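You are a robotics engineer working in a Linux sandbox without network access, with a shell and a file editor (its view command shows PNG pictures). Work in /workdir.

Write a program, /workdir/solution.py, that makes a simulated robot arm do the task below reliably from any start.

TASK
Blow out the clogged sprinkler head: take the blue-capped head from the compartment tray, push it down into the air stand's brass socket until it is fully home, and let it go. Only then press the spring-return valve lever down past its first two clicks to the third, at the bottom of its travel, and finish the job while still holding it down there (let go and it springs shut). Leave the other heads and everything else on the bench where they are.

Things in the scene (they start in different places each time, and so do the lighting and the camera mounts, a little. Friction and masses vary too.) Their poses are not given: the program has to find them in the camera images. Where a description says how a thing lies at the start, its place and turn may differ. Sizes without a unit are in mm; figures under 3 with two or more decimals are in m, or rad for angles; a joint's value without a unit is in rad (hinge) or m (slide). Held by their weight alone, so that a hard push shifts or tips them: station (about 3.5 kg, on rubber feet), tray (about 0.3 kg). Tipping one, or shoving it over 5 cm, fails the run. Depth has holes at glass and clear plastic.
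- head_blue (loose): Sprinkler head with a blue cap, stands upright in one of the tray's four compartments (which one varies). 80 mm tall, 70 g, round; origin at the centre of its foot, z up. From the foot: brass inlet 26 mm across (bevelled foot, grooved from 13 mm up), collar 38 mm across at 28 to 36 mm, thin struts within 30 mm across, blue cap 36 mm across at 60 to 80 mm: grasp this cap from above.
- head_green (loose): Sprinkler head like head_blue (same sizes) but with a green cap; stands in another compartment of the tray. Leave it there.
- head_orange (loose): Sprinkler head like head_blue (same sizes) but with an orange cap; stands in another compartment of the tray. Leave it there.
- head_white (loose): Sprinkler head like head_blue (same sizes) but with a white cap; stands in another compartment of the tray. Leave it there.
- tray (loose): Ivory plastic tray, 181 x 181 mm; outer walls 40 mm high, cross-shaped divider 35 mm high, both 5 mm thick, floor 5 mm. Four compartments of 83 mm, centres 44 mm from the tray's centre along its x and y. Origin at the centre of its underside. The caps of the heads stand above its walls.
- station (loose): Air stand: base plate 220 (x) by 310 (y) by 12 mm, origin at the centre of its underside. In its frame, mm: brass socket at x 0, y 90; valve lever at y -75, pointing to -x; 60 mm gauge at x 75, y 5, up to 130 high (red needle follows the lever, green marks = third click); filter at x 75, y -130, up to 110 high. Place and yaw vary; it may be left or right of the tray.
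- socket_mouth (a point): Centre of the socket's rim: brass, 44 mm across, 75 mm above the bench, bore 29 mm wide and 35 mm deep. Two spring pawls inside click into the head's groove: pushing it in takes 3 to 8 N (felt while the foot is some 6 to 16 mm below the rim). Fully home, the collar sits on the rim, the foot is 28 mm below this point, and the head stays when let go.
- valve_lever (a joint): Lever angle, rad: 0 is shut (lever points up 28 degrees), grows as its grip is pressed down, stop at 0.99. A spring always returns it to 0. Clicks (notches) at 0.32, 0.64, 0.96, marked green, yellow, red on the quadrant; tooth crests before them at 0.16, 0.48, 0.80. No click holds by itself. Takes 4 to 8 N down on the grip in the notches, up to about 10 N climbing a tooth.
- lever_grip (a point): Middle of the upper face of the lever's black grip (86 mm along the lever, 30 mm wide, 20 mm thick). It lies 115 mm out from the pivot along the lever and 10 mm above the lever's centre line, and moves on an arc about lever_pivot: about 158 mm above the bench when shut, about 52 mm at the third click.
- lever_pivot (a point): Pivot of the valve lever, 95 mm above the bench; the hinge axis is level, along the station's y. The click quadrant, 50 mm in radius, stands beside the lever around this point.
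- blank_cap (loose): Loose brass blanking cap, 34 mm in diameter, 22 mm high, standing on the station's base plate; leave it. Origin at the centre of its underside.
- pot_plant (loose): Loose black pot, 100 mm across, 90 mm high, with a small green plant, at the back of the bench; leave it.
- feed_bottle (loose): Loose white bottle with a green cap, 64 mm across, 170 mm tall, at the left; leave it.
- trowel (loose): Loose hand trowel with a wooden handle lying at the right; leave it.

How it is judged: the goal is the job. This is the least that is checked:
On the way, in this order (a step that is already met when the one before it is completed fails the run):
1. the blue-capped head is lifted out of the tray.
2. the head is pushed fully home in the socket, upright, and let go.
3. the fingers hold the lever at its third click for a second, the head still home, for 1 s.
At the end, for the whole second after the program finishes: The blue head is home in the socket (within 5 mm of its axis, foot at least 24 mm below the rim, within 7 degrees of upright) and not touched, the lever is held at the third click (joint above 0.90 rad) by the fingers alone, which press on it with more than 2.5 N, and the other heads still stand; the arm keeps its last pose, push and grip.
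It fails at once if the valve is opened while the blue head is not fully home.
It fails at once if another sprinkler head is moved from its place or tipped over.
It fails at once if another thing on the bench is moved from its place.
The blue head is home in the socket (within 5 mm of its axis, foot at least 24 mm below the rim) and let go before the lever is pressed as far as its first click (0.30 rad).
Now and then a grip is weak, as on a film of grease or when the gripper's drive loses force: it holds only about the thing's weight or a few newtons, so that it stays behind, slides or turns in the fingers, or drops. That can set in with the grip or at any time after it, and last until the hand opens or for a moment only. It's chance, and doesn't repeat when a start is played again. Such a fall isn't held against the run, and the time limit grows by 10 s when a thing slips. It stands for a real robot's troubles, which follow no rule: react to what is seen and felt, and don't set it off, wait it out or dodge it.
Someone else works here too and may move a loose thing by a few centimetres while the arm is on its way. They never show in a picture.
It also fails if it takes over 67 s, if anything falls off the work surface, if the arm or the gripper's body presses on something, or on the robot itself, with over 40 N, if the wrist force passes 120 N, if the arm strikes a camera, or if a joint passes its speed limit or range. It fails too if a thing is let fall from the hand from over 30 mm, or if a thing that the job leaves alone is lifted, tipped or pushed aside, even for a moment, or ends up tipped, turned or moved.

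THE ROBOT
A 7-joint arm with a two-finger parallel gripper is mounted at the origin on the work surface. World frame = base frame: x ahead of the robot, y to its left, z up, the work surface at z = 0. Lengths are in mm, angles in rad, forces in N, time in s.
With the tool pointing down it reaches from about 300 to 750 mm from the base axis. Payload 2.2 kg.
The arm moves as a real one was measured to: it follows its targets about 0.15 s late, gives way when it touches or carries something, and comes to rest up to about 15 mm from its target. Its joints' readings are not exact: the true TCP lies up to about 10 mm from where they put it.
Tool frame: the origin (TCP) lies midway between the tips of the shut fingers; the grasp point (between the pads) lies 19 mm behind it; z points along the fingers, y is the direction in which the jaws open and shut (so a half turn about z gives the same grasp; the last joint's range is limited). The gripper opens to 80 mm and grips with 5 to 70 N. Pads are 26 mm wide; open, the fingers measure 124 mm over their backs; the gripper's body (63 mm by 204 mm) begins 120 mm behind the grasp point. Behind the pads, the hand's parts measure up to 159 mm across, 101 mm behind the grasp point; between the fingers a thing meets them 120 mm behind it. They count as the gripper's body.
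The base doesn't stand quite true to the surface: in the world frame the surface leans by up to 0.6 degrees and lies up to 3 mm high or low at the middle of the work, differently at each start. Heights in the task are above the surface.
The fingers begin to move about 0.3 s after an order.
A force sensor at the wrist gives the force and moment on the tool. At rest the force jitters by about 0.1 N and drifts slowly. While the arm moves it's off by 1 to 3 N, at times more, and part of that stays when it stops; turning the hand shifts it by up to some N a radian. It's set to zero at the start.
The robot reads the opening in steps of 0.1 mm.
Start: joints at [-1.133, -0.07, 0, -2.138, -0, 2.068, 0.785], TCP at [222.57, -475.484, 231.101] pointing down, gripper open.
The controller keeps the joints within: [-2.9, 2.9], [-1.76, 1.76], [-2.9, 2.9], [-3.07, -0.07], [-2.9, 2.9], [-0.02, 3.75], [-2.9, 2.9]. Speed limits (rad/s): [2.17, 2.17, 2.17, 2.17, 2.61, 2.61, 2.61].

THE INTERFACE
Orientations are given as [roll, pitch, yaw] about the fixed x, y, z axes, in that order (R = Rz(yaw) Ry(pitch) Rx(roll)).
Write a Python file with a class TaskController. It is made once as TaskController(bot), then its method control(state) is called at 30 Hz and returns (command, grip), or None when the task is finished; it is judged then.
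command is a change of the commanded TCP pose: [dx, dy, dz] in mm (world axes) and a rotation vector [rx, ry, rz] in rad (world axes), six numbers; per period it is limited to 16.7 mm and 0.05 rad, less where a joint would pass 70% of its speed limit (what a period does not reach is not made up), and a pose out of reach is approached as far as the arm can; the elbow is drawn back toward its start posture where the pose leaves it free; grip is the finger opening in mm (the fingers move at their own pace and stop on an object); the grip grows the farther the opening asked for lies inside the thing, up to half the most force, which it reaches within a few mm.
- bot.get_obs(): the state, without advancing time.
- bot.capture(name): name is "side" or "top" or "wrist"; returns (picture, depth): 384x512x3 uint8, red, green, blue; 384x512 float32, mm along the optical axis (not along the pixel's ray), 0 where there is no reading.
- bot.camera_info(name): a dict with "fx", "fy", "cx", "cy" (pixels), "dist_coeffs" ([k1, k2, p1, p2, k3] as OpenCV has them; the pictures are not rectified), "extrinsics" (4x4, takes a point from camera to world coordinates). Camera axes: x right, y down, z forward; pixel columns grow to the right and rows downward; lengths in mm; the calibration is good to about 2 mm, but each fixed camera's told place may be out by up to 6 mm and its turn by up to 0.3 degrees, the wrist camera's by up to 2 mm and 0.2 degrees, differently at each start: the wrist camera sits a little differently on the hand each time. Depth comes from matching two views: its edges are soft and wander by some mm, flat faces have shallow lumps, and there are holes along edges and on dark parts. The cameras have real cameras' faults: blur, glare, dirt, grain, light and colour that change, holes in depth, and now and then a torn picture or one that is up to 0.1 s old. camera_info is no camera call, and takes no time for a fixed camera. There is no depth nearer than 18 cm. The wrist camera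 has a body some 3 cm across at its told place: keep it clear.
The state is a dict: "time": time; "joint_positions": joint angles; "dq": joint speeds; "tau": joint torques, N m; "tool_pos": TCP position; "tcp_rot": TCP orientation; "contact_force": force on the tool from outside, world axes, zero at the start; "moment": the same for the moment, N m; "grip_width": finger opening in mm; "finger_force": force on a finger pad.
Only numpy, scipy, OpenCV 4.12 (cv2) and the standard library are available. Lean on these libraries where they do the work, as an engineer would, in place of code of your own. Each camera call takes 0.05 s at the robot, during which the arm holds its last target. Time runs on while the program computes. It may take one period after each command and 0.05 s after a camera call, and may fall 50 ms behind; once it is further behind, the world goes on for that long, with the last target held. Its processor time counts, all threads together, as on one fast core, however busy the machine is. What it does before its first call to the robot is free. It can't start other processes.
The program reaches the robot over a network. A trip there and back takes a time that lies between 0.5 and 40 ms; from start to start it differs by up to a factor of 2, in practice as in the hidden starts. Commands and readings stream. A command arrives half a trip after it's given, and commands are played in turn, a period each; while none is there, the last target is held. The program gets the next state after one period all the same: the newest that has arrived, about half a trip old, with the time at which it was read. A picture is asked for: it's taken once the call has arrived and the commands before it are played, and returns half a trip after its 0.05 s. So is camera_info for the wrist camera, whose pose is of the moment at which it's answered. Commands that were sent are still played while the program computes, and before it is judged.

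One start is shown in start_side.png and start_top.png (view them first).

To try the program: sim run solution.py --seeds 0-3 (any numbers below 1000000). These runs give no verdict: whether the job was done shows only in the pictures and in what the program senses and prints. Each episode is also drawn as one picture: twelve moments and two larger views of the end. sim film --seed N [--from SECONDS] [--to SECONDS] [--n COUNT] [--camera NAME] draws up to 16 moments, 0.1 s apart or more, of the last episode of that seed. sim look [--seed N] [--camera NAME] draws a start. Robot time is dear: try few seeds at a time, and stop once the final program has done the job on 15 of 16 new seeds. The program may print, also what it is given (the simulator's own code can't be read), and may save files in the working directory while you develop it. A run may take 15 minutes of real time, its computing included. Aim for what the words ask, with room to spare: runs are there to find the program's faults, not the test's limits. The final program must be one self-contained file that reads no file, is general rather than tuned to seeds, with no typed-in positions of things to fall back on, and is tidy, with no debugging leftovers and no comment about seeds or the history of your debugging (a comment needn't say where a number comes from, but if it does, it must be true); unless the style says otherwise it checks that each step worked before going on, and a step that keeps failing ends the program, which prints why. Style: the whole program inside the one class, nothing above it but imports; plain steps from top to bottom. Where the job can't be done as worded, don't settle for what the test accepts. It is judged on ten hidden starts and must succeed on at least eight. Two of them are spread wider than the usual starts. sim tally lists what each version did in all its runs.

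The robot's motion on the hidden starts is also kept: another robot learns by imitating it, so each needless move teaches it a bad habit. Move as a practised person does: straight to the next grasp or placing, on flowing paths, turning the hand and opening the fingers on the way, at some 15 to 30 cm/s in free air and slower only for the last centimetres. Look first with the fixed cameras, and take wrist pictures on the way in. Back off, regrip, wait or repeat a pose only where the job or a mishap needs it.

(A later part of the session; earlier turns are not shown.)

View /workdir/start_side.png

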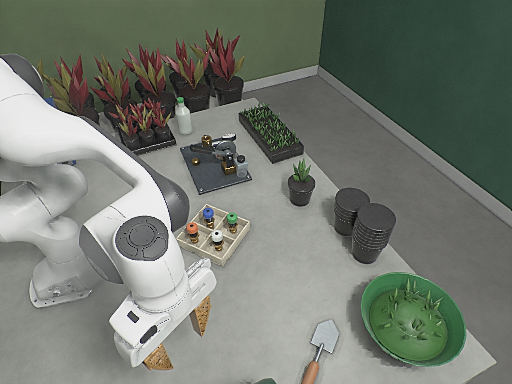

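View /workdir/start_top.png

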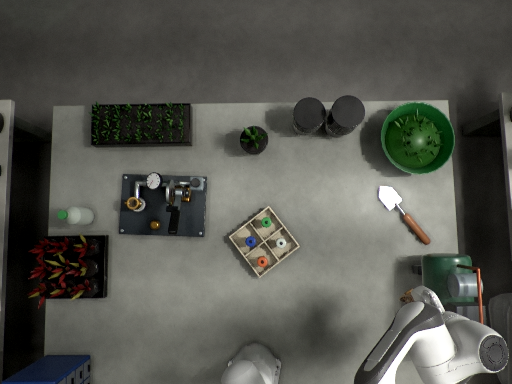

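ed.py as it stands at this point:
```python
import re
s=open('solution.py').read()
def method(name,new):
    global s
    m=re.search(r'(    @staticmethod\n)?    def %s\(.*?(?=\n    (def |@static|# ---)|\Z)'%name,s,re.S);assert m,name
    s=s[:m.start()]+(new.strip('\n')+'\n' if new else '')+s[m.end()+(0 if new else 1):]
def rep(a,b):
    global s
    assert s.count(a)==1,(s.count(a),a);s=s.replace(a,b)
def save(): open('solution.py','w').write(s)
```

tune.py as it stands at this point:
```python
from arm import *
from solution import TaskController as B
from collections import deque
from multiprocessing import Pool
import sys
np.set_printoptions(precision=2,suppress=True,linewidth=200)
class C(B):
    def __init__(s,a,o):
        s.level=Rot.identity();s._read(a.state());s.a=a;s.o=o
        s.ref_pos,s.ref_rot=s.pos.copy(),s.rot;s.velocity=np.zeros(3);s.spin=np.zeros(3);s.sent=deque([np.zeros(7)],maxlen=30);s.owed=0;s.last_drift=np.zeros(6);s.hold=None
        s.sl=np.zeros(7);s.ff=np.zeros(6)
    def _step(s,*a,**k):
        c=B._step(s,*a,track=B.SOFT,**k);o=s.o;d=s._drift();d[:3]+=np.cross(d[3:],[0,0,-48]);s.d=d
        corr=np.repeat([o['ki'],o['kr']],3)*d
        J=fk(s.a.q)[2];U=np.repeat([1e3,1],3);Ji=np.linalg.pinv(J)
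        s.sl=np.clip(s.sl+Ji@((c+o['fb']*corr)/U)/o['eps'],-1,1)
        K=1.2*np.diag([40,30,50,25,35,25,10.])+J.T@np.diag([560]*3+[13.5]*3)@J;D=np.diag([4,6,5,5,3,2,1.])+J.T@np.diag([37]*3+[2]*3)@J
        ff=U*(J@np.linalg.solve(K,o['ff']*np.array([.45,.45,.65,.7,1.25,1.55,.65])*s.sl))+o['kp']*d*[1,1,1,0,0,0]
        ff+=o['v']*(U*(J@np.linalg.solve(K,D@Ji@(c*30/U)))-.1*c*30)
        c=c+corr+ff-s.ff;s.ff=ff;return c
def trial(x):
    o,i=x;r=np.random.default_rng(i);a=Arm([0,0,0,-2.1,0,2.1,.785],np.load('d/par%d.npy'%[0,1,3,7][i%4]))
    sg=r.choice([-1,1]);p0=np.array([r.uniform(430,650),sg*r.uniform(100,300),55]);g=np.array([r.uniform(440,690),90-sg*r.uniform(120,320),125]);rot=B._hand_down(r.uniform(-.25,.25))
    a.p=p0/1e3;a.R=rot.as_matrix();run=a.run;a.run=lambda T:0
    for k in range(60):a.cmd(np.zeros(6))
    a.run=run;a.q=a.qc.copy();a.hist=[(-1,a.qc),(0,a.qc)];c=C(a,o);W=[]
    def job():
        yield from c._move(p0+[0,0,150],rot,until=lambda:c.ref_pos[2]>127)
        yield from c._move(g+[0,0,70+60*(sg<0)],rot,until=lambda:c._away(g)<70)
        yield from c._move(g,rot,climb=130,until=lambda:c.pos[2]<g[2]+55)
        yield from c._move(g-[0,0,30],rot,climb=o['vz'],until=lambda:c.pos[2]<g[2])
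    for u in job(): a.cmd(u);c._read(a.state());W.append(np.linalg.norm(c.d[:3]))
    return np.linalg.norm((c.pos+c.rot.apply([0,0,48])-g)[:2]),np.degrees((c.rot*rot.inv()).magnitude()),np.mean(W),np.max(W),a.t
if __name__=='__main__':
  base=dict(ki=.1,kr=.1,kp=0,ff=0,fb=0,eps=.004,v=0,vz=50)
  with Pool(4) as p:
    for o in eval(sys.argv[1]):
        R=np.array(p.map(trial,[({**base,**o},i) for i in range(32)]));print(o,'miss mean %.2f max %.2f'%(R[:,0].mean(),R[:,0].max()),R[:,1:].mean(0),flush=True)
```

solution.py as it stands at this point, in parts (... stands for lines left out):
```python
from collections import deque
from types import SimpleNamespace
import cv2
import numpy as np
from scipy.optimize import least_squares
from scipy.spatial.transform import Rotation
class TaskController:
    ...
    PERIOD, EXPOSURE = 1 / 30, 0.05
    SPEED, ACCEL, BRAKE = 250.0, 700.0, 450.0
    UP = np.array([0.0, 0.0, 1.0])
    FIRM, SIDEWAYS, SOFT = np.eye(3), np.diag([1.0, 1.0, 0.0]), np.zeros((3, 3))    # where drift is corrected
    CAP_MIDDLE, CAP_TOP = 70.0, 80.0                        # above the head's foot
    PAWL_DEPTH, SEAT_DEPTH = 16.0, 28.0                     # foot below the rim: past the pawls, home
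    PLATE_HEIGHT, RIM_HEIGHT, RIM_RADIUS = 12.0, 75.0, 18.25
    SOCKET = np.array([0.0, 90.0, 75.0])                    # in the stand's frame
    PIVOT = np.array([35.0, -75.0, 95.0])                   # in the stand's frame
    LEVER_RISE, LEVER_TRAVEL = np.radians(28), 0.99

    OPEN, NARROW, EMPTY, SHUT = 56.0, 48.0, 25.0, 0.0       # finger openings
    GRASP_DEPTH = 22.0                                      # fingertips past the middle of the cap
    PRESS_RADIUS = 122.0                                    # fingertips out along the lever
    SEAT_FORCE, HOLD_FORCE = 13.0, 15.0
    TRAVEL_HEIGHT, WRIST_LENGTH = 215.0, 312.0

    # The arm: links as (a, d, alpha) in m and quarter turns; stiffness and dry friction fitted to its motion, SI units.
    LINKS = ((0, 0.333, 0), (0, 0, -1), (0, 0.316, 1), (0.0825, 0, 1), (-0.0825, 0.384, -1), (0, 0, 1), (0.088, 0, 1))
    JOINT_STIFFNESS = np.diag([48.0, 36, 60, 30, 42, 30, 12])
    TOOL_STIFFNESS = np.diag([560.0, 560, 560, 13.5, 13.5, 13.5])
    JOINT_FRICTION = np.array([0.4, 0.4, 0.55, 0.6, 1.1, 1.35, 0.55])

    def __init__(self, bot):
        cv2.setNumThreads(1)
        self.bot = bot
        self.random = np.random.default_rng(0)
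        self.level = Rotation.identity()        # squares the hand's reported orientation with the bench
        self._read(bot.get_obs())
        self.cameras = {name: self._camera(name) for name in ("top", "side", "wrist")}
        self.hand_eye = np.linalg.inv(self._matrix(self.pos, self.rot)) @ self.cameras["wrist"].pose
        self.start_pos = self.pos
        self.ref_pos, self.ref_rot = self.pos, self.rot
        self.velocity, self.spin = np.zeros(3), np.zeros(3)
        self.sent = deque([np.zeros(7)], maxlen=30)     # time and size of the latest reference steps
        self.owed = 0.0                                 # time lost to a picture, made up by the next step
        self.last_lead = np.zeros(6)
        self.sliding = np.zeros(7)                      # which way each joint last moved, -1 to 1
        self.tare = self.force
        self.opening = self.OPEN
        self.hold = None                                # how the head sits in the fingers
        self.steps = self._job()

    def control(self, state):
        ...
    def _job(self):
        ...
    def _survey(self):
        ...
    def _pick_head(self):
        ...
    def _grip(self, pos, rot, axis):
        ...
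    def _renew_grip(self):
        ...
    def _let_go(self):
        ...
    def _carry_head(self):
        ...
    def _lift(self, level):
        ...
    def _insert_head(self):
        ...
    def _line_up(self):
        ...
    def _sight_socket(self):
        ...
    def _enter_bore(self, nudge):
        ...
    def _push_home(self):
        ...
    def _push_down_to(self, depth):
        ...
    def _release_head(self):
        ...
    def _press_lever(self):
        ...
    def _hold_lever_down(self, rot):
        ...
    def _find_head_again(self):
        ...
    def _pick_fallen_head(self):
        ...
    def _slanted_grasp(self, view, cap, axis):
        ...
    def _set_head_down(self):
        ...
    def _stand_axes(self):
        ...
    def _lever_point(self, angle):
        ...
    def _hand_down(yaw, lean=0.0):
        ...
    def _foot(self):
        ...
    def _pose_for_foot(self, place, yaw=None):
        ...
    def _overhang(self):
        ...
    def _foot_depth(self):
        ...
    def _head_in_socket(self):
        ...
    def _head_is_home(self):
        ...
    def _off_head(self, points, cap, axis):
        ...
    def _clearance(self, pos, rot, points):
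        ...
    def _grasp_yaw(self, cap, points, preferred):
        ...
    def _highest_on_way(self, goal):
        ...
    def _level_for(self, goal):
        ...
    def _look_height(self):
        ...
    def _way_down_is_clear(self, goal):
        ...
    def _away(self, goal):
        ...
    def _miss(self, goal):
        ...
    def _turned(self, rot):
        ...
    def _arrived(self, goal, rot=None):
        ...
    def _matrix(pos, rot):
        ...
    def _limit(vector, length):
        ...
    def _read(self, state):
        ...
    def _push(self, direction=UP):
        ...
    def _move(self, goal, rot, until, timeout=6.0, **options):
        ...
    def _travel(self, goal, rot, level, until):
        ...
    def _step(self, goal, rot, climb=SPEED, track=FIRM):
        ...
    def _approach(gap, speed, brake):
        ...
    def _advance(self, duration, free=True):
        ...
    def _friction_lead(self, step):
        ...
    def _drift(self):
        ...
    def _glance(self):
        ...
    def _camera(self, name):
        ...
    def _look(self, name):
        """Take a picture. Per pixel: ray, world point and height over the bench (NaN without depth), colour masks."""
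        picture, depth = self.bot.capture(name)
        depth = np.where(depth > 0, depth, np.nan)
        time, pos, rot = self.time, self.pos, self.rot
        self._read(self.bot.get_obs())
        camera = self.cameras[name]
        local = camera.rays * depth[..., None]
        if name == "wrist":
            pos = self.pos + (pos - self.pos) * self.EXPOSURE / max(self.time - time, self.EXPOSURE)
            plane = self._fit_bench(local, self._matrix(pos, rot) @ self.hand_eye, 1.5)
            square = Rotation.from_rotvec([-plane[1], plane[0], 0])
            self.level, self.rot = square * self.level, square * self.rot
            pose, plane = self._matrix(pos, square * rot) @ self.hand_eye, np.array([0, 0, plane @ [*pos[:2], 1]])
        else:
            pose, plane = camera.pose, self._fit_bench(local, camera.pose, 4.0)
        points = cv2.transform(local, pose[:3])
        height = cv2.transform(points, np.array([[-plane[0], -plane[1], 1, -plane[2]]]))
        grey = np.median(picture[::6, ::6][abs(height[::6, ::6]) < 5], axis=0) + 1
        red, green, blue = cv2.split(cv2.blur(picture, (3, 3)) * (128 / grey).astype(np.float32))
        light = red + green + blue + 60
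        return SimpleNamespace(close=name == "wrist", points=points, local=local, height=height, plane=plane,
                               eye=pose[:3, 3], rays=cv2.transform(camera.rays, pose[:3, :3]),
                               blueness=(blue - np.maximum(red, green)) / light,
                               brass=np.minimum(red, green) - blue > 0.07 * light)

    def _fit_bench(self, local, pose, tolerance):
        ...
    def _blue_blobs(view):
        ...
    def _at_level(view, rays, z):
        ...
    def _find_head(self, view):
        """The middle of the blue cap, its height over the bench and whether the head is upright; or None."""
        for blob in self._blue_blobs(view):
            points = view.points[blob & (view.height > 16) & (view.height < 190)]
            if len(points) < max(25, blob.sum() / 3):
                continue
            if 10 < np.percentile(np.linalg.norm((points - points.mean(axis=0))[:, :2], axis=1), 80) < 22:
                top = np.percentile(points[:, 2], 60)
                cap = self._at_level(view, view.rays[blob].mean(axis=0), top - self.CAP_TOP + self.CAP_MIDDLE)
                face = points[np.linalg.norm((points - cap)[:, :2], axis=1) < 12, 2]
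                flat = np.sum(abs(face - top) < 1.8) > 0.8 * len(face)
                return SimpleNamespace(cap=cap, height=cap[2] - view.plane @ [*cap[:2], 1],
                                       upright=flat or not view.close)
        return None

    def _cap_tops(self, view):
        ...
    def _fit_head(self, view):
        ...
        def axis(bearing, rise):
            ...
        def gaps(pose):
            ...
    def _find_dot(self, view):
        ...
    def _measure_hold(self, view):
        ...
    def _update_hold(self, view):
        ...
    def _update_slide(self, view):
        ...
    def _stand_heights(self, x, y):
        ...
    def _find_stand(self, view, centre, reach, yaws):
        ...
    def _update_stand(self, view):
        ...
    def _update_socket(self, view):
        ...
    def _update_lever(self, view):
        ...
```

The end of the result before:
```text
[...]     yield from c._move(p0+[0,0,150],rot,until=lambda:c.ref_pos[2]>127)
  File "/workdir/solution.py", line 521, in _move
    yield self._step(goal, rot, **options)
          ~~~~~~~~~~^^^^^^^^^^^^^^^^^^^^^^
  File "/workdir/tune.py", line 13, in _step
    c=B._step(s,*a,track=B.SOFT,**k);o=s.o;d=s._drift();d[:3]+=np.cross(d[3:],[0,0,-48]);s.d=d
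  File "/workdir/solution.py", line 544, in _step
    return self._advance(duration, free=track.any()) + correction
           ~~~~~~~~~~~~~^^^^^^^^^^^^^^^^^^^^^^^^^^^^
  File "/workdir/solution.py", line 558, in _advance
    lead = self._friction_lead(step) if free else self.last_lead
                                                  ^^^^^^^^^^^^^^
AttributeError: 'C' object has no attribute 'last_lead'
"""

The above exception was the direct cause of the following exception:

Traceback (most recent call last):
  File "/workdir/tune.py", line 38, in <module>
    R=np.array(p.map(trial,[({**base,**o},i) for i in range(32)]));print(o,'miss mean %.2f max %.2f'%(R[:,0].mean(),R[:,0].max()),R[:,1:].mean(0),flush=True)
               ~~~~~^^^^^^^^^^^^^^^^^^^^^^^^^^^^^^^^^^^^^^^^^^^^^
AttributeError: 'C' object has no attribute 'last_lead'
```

```bash
cd /workdir; sed -i 's/s.last_drift=/s.last_lead=/' tune.py; python3 tune.py "[dict(ff=.88,kr=.04,kp=k,ki=i,vz=40) for k,i in ((0,.07),(0,.09),(.15,.09),(.4,.1))]"; cat > e10.py <<'E'
from ed import *
rep('''        for blob in self._blue_blobs(view):
            points = view.points[blob & (view.height > 16) & (view.height < 190)]
''','''        on_bench = (view.height > 16) & (view.height < 190) & (view.points[..., 0] > 150)
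        for blob in self._blue_blobs(view):
            points = view.points[blob & on_bench]
''')
rep("        self.last_lead = np.zeros(6)\n","        self.last_lead = np.zeros(6)                    # friction lead contained in the commands so far\n")
rep("TRAVEL_HEIGHT, WRIST_LENGTH = 215.0, 312.0\n","TRAVEL_HEIGHT = 215.0                                   # fingertips clear of the shut lever\n    WRIST_LENGTH = 312.0                                    # wrist joint to fingertips\n")
rep("(NaN without depth), colour masks.","(NaN without depth), colour.")
import ed
ed.s=re.sub(r'self\.level\b','self.squaring',ed.s).replace("self.squaring = Rotation.identity()        #","self.squaring = Rotation.identity()     #")
save()
E
python3 e10.py; sed -n 222,600p solution.py; awk 'length>120{print FILENAME":"FNR": "length}' solution.py
```

```text
{'ff': 0.88, 'kr': 0.04, 'kp': 0, 'ki': 0.07, 'vz': 40} miss mean 0.72 max 1.56 [0.35 2.74 6.21 3.38]
{'ff': 0.88, 'kr': 0.04, 'kp': 0, 'ki': 0.09, 'vz': 40} miss mean 0.85 max 1.84 [0.35 2.63 6.19 3.37]
{'ff': 0.88, 'kr': 0.04, 'kp': 0.15, 'ki': 0.09, 'vz': 40} miss mean 0.66 max 1.67 [0.36 2.39 5.72 3.36]
{'ff': 0.88, 'kr': 0.04, 'kp': 0.4, 'ki': 0.1, 'vz': 40} miss mean 0.60 max 1.44 [0.39 2.1  5.19 3.35]
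        yield from self._move(pos + 3 * self.UP, rot, climb=40, timeout=2.0,
                              until=lambda: self._foot_depth() > -12 and self._miss(mouth) < 1.8)
        self.tare = self.force
        yield from self._move(pos - 25 * self.UP, rot, climb=35, track=self.SIDEWAYS, timeout=2.0,
                              until=lambda: self._foot_depth() > 5 or self._push() > 2.5)
        yield from self._move(pos - 25 * self.UP, rot, climb=12, track=self.SIDEWAYS, timeout=1.0,
                              until=lambda: self._foot_depth() > 5 or self._push() > 11)
        return self._foot_depth() > 5

    def _push_home(self):
        """Push the head past the pawls; tells whether it is in far enough to stand when let go."""
        yield from self._push_down_to(self.SEAT_DEPTH - 9)
        slid = self._update_slide((yield from self._glance()))
        if slid and self._foot_depth() < self.PAWL_DEPTH:
            if self._push() > 1.5:          # the grip is still good enough to lift the head out again
                return False
            yield from self._renew_grip()
        yield from self._push_down_to(self.SEAT_DEPTH + 8)
        self._update_slide(self._look("wrist"))
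        return self._foot_depth() > self.PAWL_DEPTH

    def _push_down_to(self, depth):
        """Push until the foot should be this deep, the head stops firmly, or the fingertips near the rim."""
        pushes, deadline = deque([0.0], maxlen=3), self.time + 3
        while (self._foot_depth() < depth and min(pushes) < self.SEAT_FORCE
               and self.pos[2] > self.socket[2] + 5 and self.time < deadline):
            yield self._step(self.ref_pos - 20 * self.UP, self.ref_rot, climb=40, track=self.SOFT)
            pushes.append(self._push())

    def _release_head(self):
        """Let go, and check on the way up that the head is home."""
        yield from self._let_go()
        above = np.r_[self.ref_pos[:2], self._lever_point(0)[2] + 30]
        for rise in (58, 80, 105):
            yield from self._move(above, self.ref_rot, climb=170, until=lambda: self.pos[2] > self.socket[2] + rise)
            self.head = self._find_head((yield from self._glance())) or self.head
            if self._head_is_home():
                return
        raise LookupError("the head is not home")

    def _press_lever(self):
        """Bring the shut fingertips over the lever's grip and press it down; start again if they lose it."""
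        self.opening = self.SHUT
        for _ in range(3):
            rot, start = self._hand_down(self.stand_yaw), self._lever_point(0)
            yield from self._travel(start, rot, start[2] + 30, until=lambda: self._away(start) < 15)
            yield from self._move(start + 10 * self.UP, rot, climb=40, until=lambda: self._miss(start) < 9)
            view = yield from self._glance()
            if not self._update_lever(view) and self._update_stand(view):
                self._update_lever(view)
            start = self._lever_point(0)
            yield from self._move(start + 8 * self.UP, rot, climb=60, until=lambda: self._miss(start) < 8)
            if (yield from self._hold_lever_down(rot)):
                return
            print(f"{self.time:.1f} s: the lever did not reach its stop.")
            yield from self._move(np.r_[self.pos[:2], start[2] + 30], rot, climb=150,
                                  until=lambda: self.pos[2] > start[2] + 15)
        raise RuntimeError("the lever could not be held at its third click")

    def _hold_lever_down(self, rot):
        """Follow the grip's arc until the stop is felt at the right height, and stay there for over a second."""
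        dip, bottom = self.LEVER_TRAVEL - self.LEVER_RISE, self._lever_point(self.LEVER_TRAVEL)[2]
        normal, hinge = self._stand_axes().apply([[-np.sin(dip), 0, np.cos(dip)], [0, 1, 0]])
        self.tare = self.force
        angle, held, deadline = 0.0, 0.0, self.time + 8
        while angle < 1.45 and self._push(normal) < 35 and self.pos[2] > bottom - 26 and self.time < deadline:
            rate = 0.75 if angle < 1 else np.clip(0.04 * (self.HOLD_FORCE - self._push(normal)), 0, 0.3)
            angle += rate * self.PERIOD
            yield self._step(self._lever_point(angle), rot, track=np.outer(hinge, hinge) * (angle < 1))
            at_stop = self.pos[2] < bottom + 5 and self._push(normal) > self.HOLD_FORCE - 3
            held = held + self.PERIOD if at_stop else 0.0
            if held > 1.3:
                return True
        return False

    # ---------------------------------------------------------------- after a mishap

    def _find_head_again(self):
        """Let go and look for the head: under the hand, then with the fixed cameras, moving the arm aside if need be."""
        yield from self._let_go()
        rot = self._hand_down(self.stand_yaw)
        above = np.r_[self.ref_pos[:2], max(self.ref_pos[2], min(self.ref_pos[2] + 100, self._look_height()))]
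        yield from self._move(above, self.ref_rot, until=lambda: self._arrived(above))
        head = self._find_head(self._look("wrist"))
        if head and head.upright:
            self.head = head
            return

        while not (head := head or self._find_head(self._look("top")) or self._find_head(self._look("side"))):
            away = self._away(self.start_pos)
            if away < 30:
                raise RuntimeError("the blue head is nowhere to be seen")
            yield from self._travel(self.start_pos, rot, self.start_pos[2],
                                    until=lambda: self._away(self.start_pos) < max(away - 120, 5))

        rot = self._hand_down(np.arctan2(head.cap[1], head.cap[0]))
        for _ in range(8):
            above = head.cap - rot.apply([45, 0, 0])        # leaves the head clear of the fingers in the picture
            above[2] = max(self._level_for(head.cap), self._level_for(above), head.cap[2] + 90)
            yield from self._travel(above, rot, above[2], until=lambda: self._arrived(above))
            self.close_view = yield from self._glance()
            last, head = head, self._find_head(self.close_view) or head
            if head is not last and np.linalg.norm(head.cap - last.cap) < 3:
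                self.head = head
                return
        raise RuntimeError("the blue head is not to be seen at rest from close by")

    def _pick_fallen_head(self):
        """Grip the cap of a lying or leaning head."""
        self.opening = self.NARROW
        self.head.cap, axis = self._fit_head(self.close_view)
        pos, rot = self._slanted_grasp(self.close_view, self.head.cap, axis)
        before = pos - rot.apply([0, 0, 40])
        above = np.r_[before[:2], self.ref_pos[2]]
        yield from self._move(above, rot, until=lambda: self._arrived(above, rot))
        self.tare = self.force
        yield from self._move(before, rot, climb=110, until=lambda: self._arrived(before) or self._push() > 7)
        for back in np.r_[np.linspace(40, 0, 24), np.zeros(6)]:
            if np.linalg.norm(self.force - self.tare) > 7 and np.linalg.norm(self.pos - pos) > 8:
                raise LookupError("the fingers met something on the way to the fallen head")
            yield self._step(pos - rot.apply([0, 0, back]), rot)
        yield from self._grip(pos, rot, axis)

    def _slanted_grasp(self, view, cap, axis):
        """Hand pose across a fallen head's cap, the fingers slanting toward its foot as far as there is room."""
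        smooth = cv2.morphologyEx(np.nan_to_num(view.local[..., 2]), cv2.MORPH_GRADIENT, np.ones((3, 3))) < 6
        around = view.points[smooth & (view.points[..., 2] < self.pos[2] - 15)][::11]
        around = np.r_[around[self._off_head(around, cap, axis) > 7], self.obstacles[self.obstacles[:, 2] > cap[2] + 70]]
        ahead = Rotation.from_euler("z", np.pi / 4).apply(cap)      # the hand's heading with the last joint centred
        side = 1 if axis[:2] @ ahead[:2] > 0 else -1
        yaw, tilt = np.arctan2(side * axis[1], side * axis[0]), np.arccos(-axis[2])
        grasps = []
        for slant in np.minimum(np.radians([45, 32, 20, 0, -20, -35]), tilt):
            for roll in np.radians([0, 15, -15, 30, -30]):
                rot = Rotation.from_rotvec(roll * axis) * self._hand_down(yaw, -side * slant)
                pos = cap + rot.apply([0, 0, 10 - 4 * abs(slant) - 8 * axis[2]])
                way_in = [pos - rot.apply([0, 0, 40]) + rise * self.UP for rise in (0, 40, 80)]
                room = min(self._clearance(place, rot, around) for place in [pos, *way_in])
                if room > -6 and 300 < np.linalg.norm((pos - rot.apply([0, 0, self.WRIST_LENGTH]))[:2]) < 750:
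                    grasps.append((min(room, 2) + 3 * slant - abs(roll), pos, rot))
        if not grasps:
            raise RuntimeError("the head has fallen where the fingers cannot reach it")
        return max(grasps, key=lambda grasp: grasp[0])[1:]

    def _set_head_down(self):
        """Stand the held head on the nearest free spot, or lay it there if the hand cannot lean that far."""
        lying = abs(self.hold.turn) > np.radians(76)
        lean = self.hold.turn - lying * np.sign(self.hold.turn) * np.pi / 2
        cap_level = self.socket[2] - self.RIM_HEIGHT + (18 if lying else self.CAP_MIDDLE)
        spots = [np.array([reach * np.cos(bearing), reach * np.sin(bearing), cap_level])
                 for reach in range(360, 600, 40) for bearing in np.arange(-0.9, 0.91, 0.075)]
        for spot in sorted(spots, key=self._away):
            bearing = np.arctan2(spot[1], spot[0])
            rot = self._hand_down(bearing + np.pi / 2 if abs(self.hold.turn) > 0.3 else self.stand_yaw, lean)
            pos = spot - rot.apply(self.hold.cap)
            off_plate = (abs(self._stand_axes().inv().apply(spot - self.socket) + self.SOCKET)[:2] > [180, 225]).any()
            free = np.linalg.norm((self.obstacles - spot)[:, :2], axis=1).min() > 85
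            if off_plate and free and self._clearance(pos, rot, self.obstacles) > 25:
                break
        else:
            raise RuntimeError("there is no room to set the head down")

        level = max(self._level_for(spot), self.head.cap[2] + 30) + self.CAP_MIDDLE
        yield from self._lift(level)
        halfway = self._hand_down(bearing + 0.4)            # so that the hand turns the way the last joint allows
        yield from self._travel(pos, halfway, level, until=lambda: (rot * self.ref_rot.inv()).magnitude() < 2)
        yield from self._travel(pos, rot, level, until=lambda: self._arrived(np.r_[pos[:2], level], rot))
        yield from self._move(pos, rot, climb=130, until=lambda: self.pos[2] < pos[2] + 55)
        yield from self._move(pos, rot, climb=40, until=lambda: self.pos[2] < pos[2] + 18)
        self.tare = self.force
        yield from self._move(pos - 25 * self.UP, rot, climb=22, track=self.SIDEWAYS,
                              until=lambda: self._push() > 3, timeout=2.5)
        yield from self._let_go()
        above = np.r_[spot[:2], self._look_height()]
        yield from self._move(np.r_[self.ref_pos[:2], above[2]], rot, climb=150, until=lambda: self.pos[2] > spot[2] + 35)
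        rot = self._hand_down(self.stand_yaw)
        yield from self._move(above, rot, until=lambda: self._arrived(above, rot))

    # ---------------------------------------------------------------- geometry

    def _stand_axes(self):
        return Rotation.from_euler("z", self.stand_yaw)

    def _lever_point(self, angle):
        """TCP position at which an edge of the shut fingertips holds the lever at this angle."""
        rise = self.LEVER_RISE - angle
        edge = 10 * np.sign(rise)
        out = (self.PRESS_RADIUS + edge) * np.cos(rise) - 10 * np.sin(rise) - edge
        up = (self.PRESS_RADIUS + edge) * np.sin(rise) + 10 * np.cos(rise)
        return self.pivot + self._stand_axes().apply([-out, 0, up])

    @staticmethod
    def _hand_down(yaw, lean=0.0):
        """Hand orientation with the fingers down, leant about the jaws' axis toward the camera's side."""
        return Rotation.from_euler("ZXY", [yaw, np.pi, -lean])

    def _foot(self):
        """The held head's foot in the tool frame."""
        return self.hold.cap + self.CAP_MIDDLE * np.array([np.sin(self.hold.turn), 0, np.cos(self.hold.turn)])

    def _pose_for_foot(self, place, yaw=None):
        """Hand pose that holds the head upright with its foot at a place."""
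        rot = self._hand_down(self.stand_yaw if yaw is None else yaw, self.hold.turn)
        return place - rot.apply(self._foot()), rot

    def _overhang(self):
        """From the fingertips to the held head's foot, in world axes."""
        return self.rot.apply(self._foot()) if self.hold else np.zeros(3)

    def _foot_depth(self):
        return (self.socket - self.pos - self._overhang())[2]

    def _head_in_socket(self):
        offset = self.head.cap - self.socket
        return self.head.upright and np.linalg.norm(offset[:2]) < 12 and 30 < offset[2] < self.CAP_MIDDLE - 3

    def _head_is_home(self):
        return self.head.upright and abs(self.head.height - self.CAP_MIDDLE + self.SEAT_DEPTH - self.RIM_HEIGHT) < 3

    def _off_head(self, points, cap, axis):
        """Signed distance of points from a head (axis: cap to foot) made of inlet, collar, struts and cap."""
        along = (points - cap) @ axis
        across = np.linalg.norm(points - cap - along[:, None] * axis, axis=1)
        middle, half, radius = np.array([[14, 32, 48, 70], [14, 4, 12, 10], [13, 18, 13, 18]])[..., None]
        gaps = np.array([abs(self.CAP_MIDDLE - along - middle) - half, across - radius])
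        return (np.linalg.norm(np.maximum(gaps, 0), axis=0) + np.minimum(gaps.max(axis=0), 0)).min(axis=0)

    def _clearance(self, pos, rot, points):
        """Room between points and the outline of the open fingers, gripper, camera and wrist at a pose."""
        x, y, back = ((pos - points) @ rot.as_matrix()).T
        half_x = np.interp(back, [0, 110, 120, 160, 165, 400], [13, 22, 32, 32, 90, 110])
        half_y = np.interp(back, [0, 38, 120, 135, 400], [3, 22, 48, 78, 100]) + self.opening / 2
        return np.max([abs(x) - half_x, abs(y) - half_y, -back, back - 400], axis=0).min(initial=np.inf)

    def _grasp_yaw(self, cap, points, preferred):
        """Heading of the hand nearest a preferred one that leaves the fingers room around a standing head."""
        grasp = cap - self.GRASP_DEPTH * self.UP
        points = points[(points[:, 2] > grasp[2]) & (np.linalg.norm((points - cap)[:, :2], axis=1) > 32)]
        yaws = np.maximum(preferred + np.radians(np.arange(-75, 76, 15)), np.arctan2(cap[1], cap[0]) - 1.6)
        return max(yaws, key=lambda yaw: min(self._clearance(grasp, self._hand_down(yaw), points), 6)
                   - 4 * abs(yaw - preferred))

    def _highest_on_way(self, goal):
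        line, offsets = (goal - self.ref_pos)[:2], self.obstacles[:, :2] - self.ref_pos[:2]
        along = np.clip(offsets @ line / max(line @ line, 1), 0, 1)
        near = np.linalg.norm(offsets - along[:, None] * line, axis=1) < 65
        return self.obstacles[near, 2].max(initial=goal[2] + 15)

    def _level_for(self, goal):
        """Height that clears everything on the way to a goal."""
        return self._highest_on_way(goal) + 35

    def _look_height(self):
        """TCP height that clears a head standing under the hand."""
        return self.socket[2] + (105 if self._away(self.socket) < 60 else 60)

    def _way_down_is_clear(self, goal):
        away = self._away(goal)
        return away < 15 or (away < 120 and self._highest_on_way(goal) < goal[2] + 30)

    def _away(self, goal):
        """Level distance from the reference to a goal."""
        return np.linalg.norm((goal - self.ref_pos)[:2])

    def _miss(self, goal):
        """Level distance from the held head's foot, or else the fingertips, to a goal."""
        return np.linalg.norm((goal - self.pos - self._overhang())[:2])

    def _turned(self, rot):
        return (rot * self.rot.inv()).magnitude() < 0.12

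    def _arrived(self, goal, rot=None):
        return np.linalg.norm(goal - self.pos) < 7 and (rot is None or self._turned(rot))

    @staticmethod
    def _matrix(pos, rot):
        return np.block([[rot.as_matrix(), pos[:, None]], [np.zeros(3), 1]])

    @staticmethod
    def _limit(vector, length):
        return vector * min(1.0, length / max(np.linalg.norm(vector), 1e-9))

    # ---------------------------------------------------------------- motion

    def _read(self, state):
        self.time = state["time"]
        self.pos = np.array(state["tool_pos"], float)
        self.rot = self.squaring * Rotation.from_euler("xyz", state["tcp_rot"])
        self.joints = state["joint_positions"]
        self.force = np.array(state["contact_force"], float)
        self.width, self.squeeze = state["grip_width"], state["finger_force"]

    def _push(self, direction=UP):
        """Force on the tool along a direction since the last tare."""
        return (self.force - self.tare) @ direction

    def _move(self, goal, rot, until, timeout=6.0, **options):
        """Head for a pose until a condition holds or time is up; the next move takes over the speed."""
        deadline = self.time + timeout
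        while not until() and self.time < deadline:
            yield self._step(goal, rot, **options)

    def _travel(self, goal, rot, level, until):
        """Rise toward a level and, once clear of what is near, curve over to above a goal."""
        near = self.ref_pos + self._limit((goal - self.ref_pos) * [1, 1, 0], 60)
        clear = min(self._highest_on_way(near * [1, 1, 0]) - self._overhang()[2] - 5, level - 10)
        yield from self._move(np.r_[self.ref_pos[:2], level], self.ref_rot, until=lambda: self.ref_pos[2] > clear)
        yield from self._move(np.r_[goal[:2], level], rot, until)

    def _step(self, goal, rot, climb=SPEED, track=FIRM):
        """Advance the reference pose by a period and correct the arm's drift from it."""
        if self.hold and self.width < self.EMPTY:
            raise LookupError("the head slipped out of the fingers")
        gap = goal - self.ref_pos
        wanted = np.r_[self._approach(gap[:2], self.SPEED, self.BRAKE), self._approach(gap[2:], climb, self.BRAKE)]
        self.velocity += self._limit(self._limit(wanted, self.SPEED) - self.velocity, self.ACCEL * self.PERIOD)
        wanted = self._approach((rot * self.ref_rot.inv()).as_rotvec(), 0.9, 2.0)
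        self.spin += self._limit(wanted - self.spin, 3.0 * self.PERIOD)

        drift = self._drift()
        correction = np.r_[0.09 * track @ drift[:3], 0.04 * track[2, 2] * drift[3:]]
        duration, self.owed = self.PERIOD + self.owed, 0.0
        return self._advance(duration, free=track.any()) + correction

    @staticmethod
    def _approach(gap, speed, brake):
        """Velocity that closes a gap: cruise, brake evenly, ease in."""
        distance, ease = max(np.linalg.norm(gap), 1e-9), brake / 10
        return gap / distance * min(speed, np.sqrt(2 * brake * distance + ease ** 2) - ease)

    def _advance(self, duration, free=True):
        """Move the reference on at its present speed; returns the command that does so."""
        step = np.r_[self.velocity, self.spin] * duration
        self.ref_pos = self.ref_pos + step[:3]
        self.ref_rot = Rotation.from_rotvec(step[3:]) * self.ref_rot
        self.sent.append(np.r_[self.time, step])
        lead = self._friction_lead(step) if free else self.last_lead
        command, self.last_lead = step + lead - self.last_lead, lead
        return command

    def _friction_lead(self, step):
        """How far the target must lead the arm to overcome the dry friction in its joints."""
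        frame, columns = np.eye(4), []
        for (a, d, twist), angle in zip(self.LINKS, self.joints):
            turn = Rotation.from_euler("XZ", [twist * np.pi / 2, angle])
            frame = frame @ self._matrix(turn.apply([0, 0, d]) + [a, 0, 0], turn)
            columns.append(np.r_[np.cross(frame[:3, 2], self.pos / 1000 - frame[:3, 3]), frame[:3, 2]])
        jacobian, units = np.transpose(columns), np.repeat([1000, 1], 3)
        joint_step = np.linalg.pinv(jacobian) @ (step / units)
        self.sliding = np.clip(self.sliding + np.clip(joint_step / 0.004, -0.5, 0.5), -1, 1)
        stiffness = self.JOINT_STIFFNESS + jacobian.T @ self.TOOL_STIFFNESS @ jacobian
        return units * (jacobian @ np.linalg.solve(stiffness, self.JOINT_FRICTION * self.sliding))

    def _drift(self):
        """How far the arm is behind the reference, beyond its lag as a delayed, damped spring."""
        sent = np.array(self.sent)
        age = np.maximum(self.time - sent[:, 0] - 0.075, 0)
        lag = (np.exp(-6 * age) * (np.cos(9 * age) + 6 / 9 * np.sin(9 * age))) @ sent[:, 1:]
        turn = (self.ref_rot * self.rot.inv()).as_rotvec() - lag[3:]
        return np.r_[self.ref_pos - self.pos - lag[:3] + np.cross(turn, self._overhang()), turn]

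    def _glance(self):
        """Take a wrist picture on the move; longer steps before and after it bridge the pause."""
        self.owed = self.EXPOSURE / 2
        yield self._advance(self.PERIOD + self.owed)
        return self._look("wrist")

    # ---------------------------------------------------------------- vision

    def _camera(self, name):
        info = self.bot.camera_info(name)
        matrix = np.array([[info["fx"], 0, info["cx"]], [0, info["fy"], info["cy"]], [0, 0, 1]])
        pixels = np.dstack(np.meshgrid(np.arange(512), np.arange(384))).astype(np.float32)
        flat = cv2.undistortPoints(pixels.reshape(-1, 1, 2), matrix, np.array(info["dist_coeffs"], float))
        rays = np.dstack([flat.reshape(pixels.shape), np.ones(pixels.shape[:2], np.float32)])
        return SimpleNamespace(rays=rays, pose=np.array(info["extrinsics"], float))

    def _look(self, name):
        """Take a picture. Per pixel: ray, world point and height over the bench (NaN without depth), colour."""
solution.py:180: 121
solution.py:300: 121
solution.py:349: 121
solution.py:396: 122
solution.py:691: 121
```

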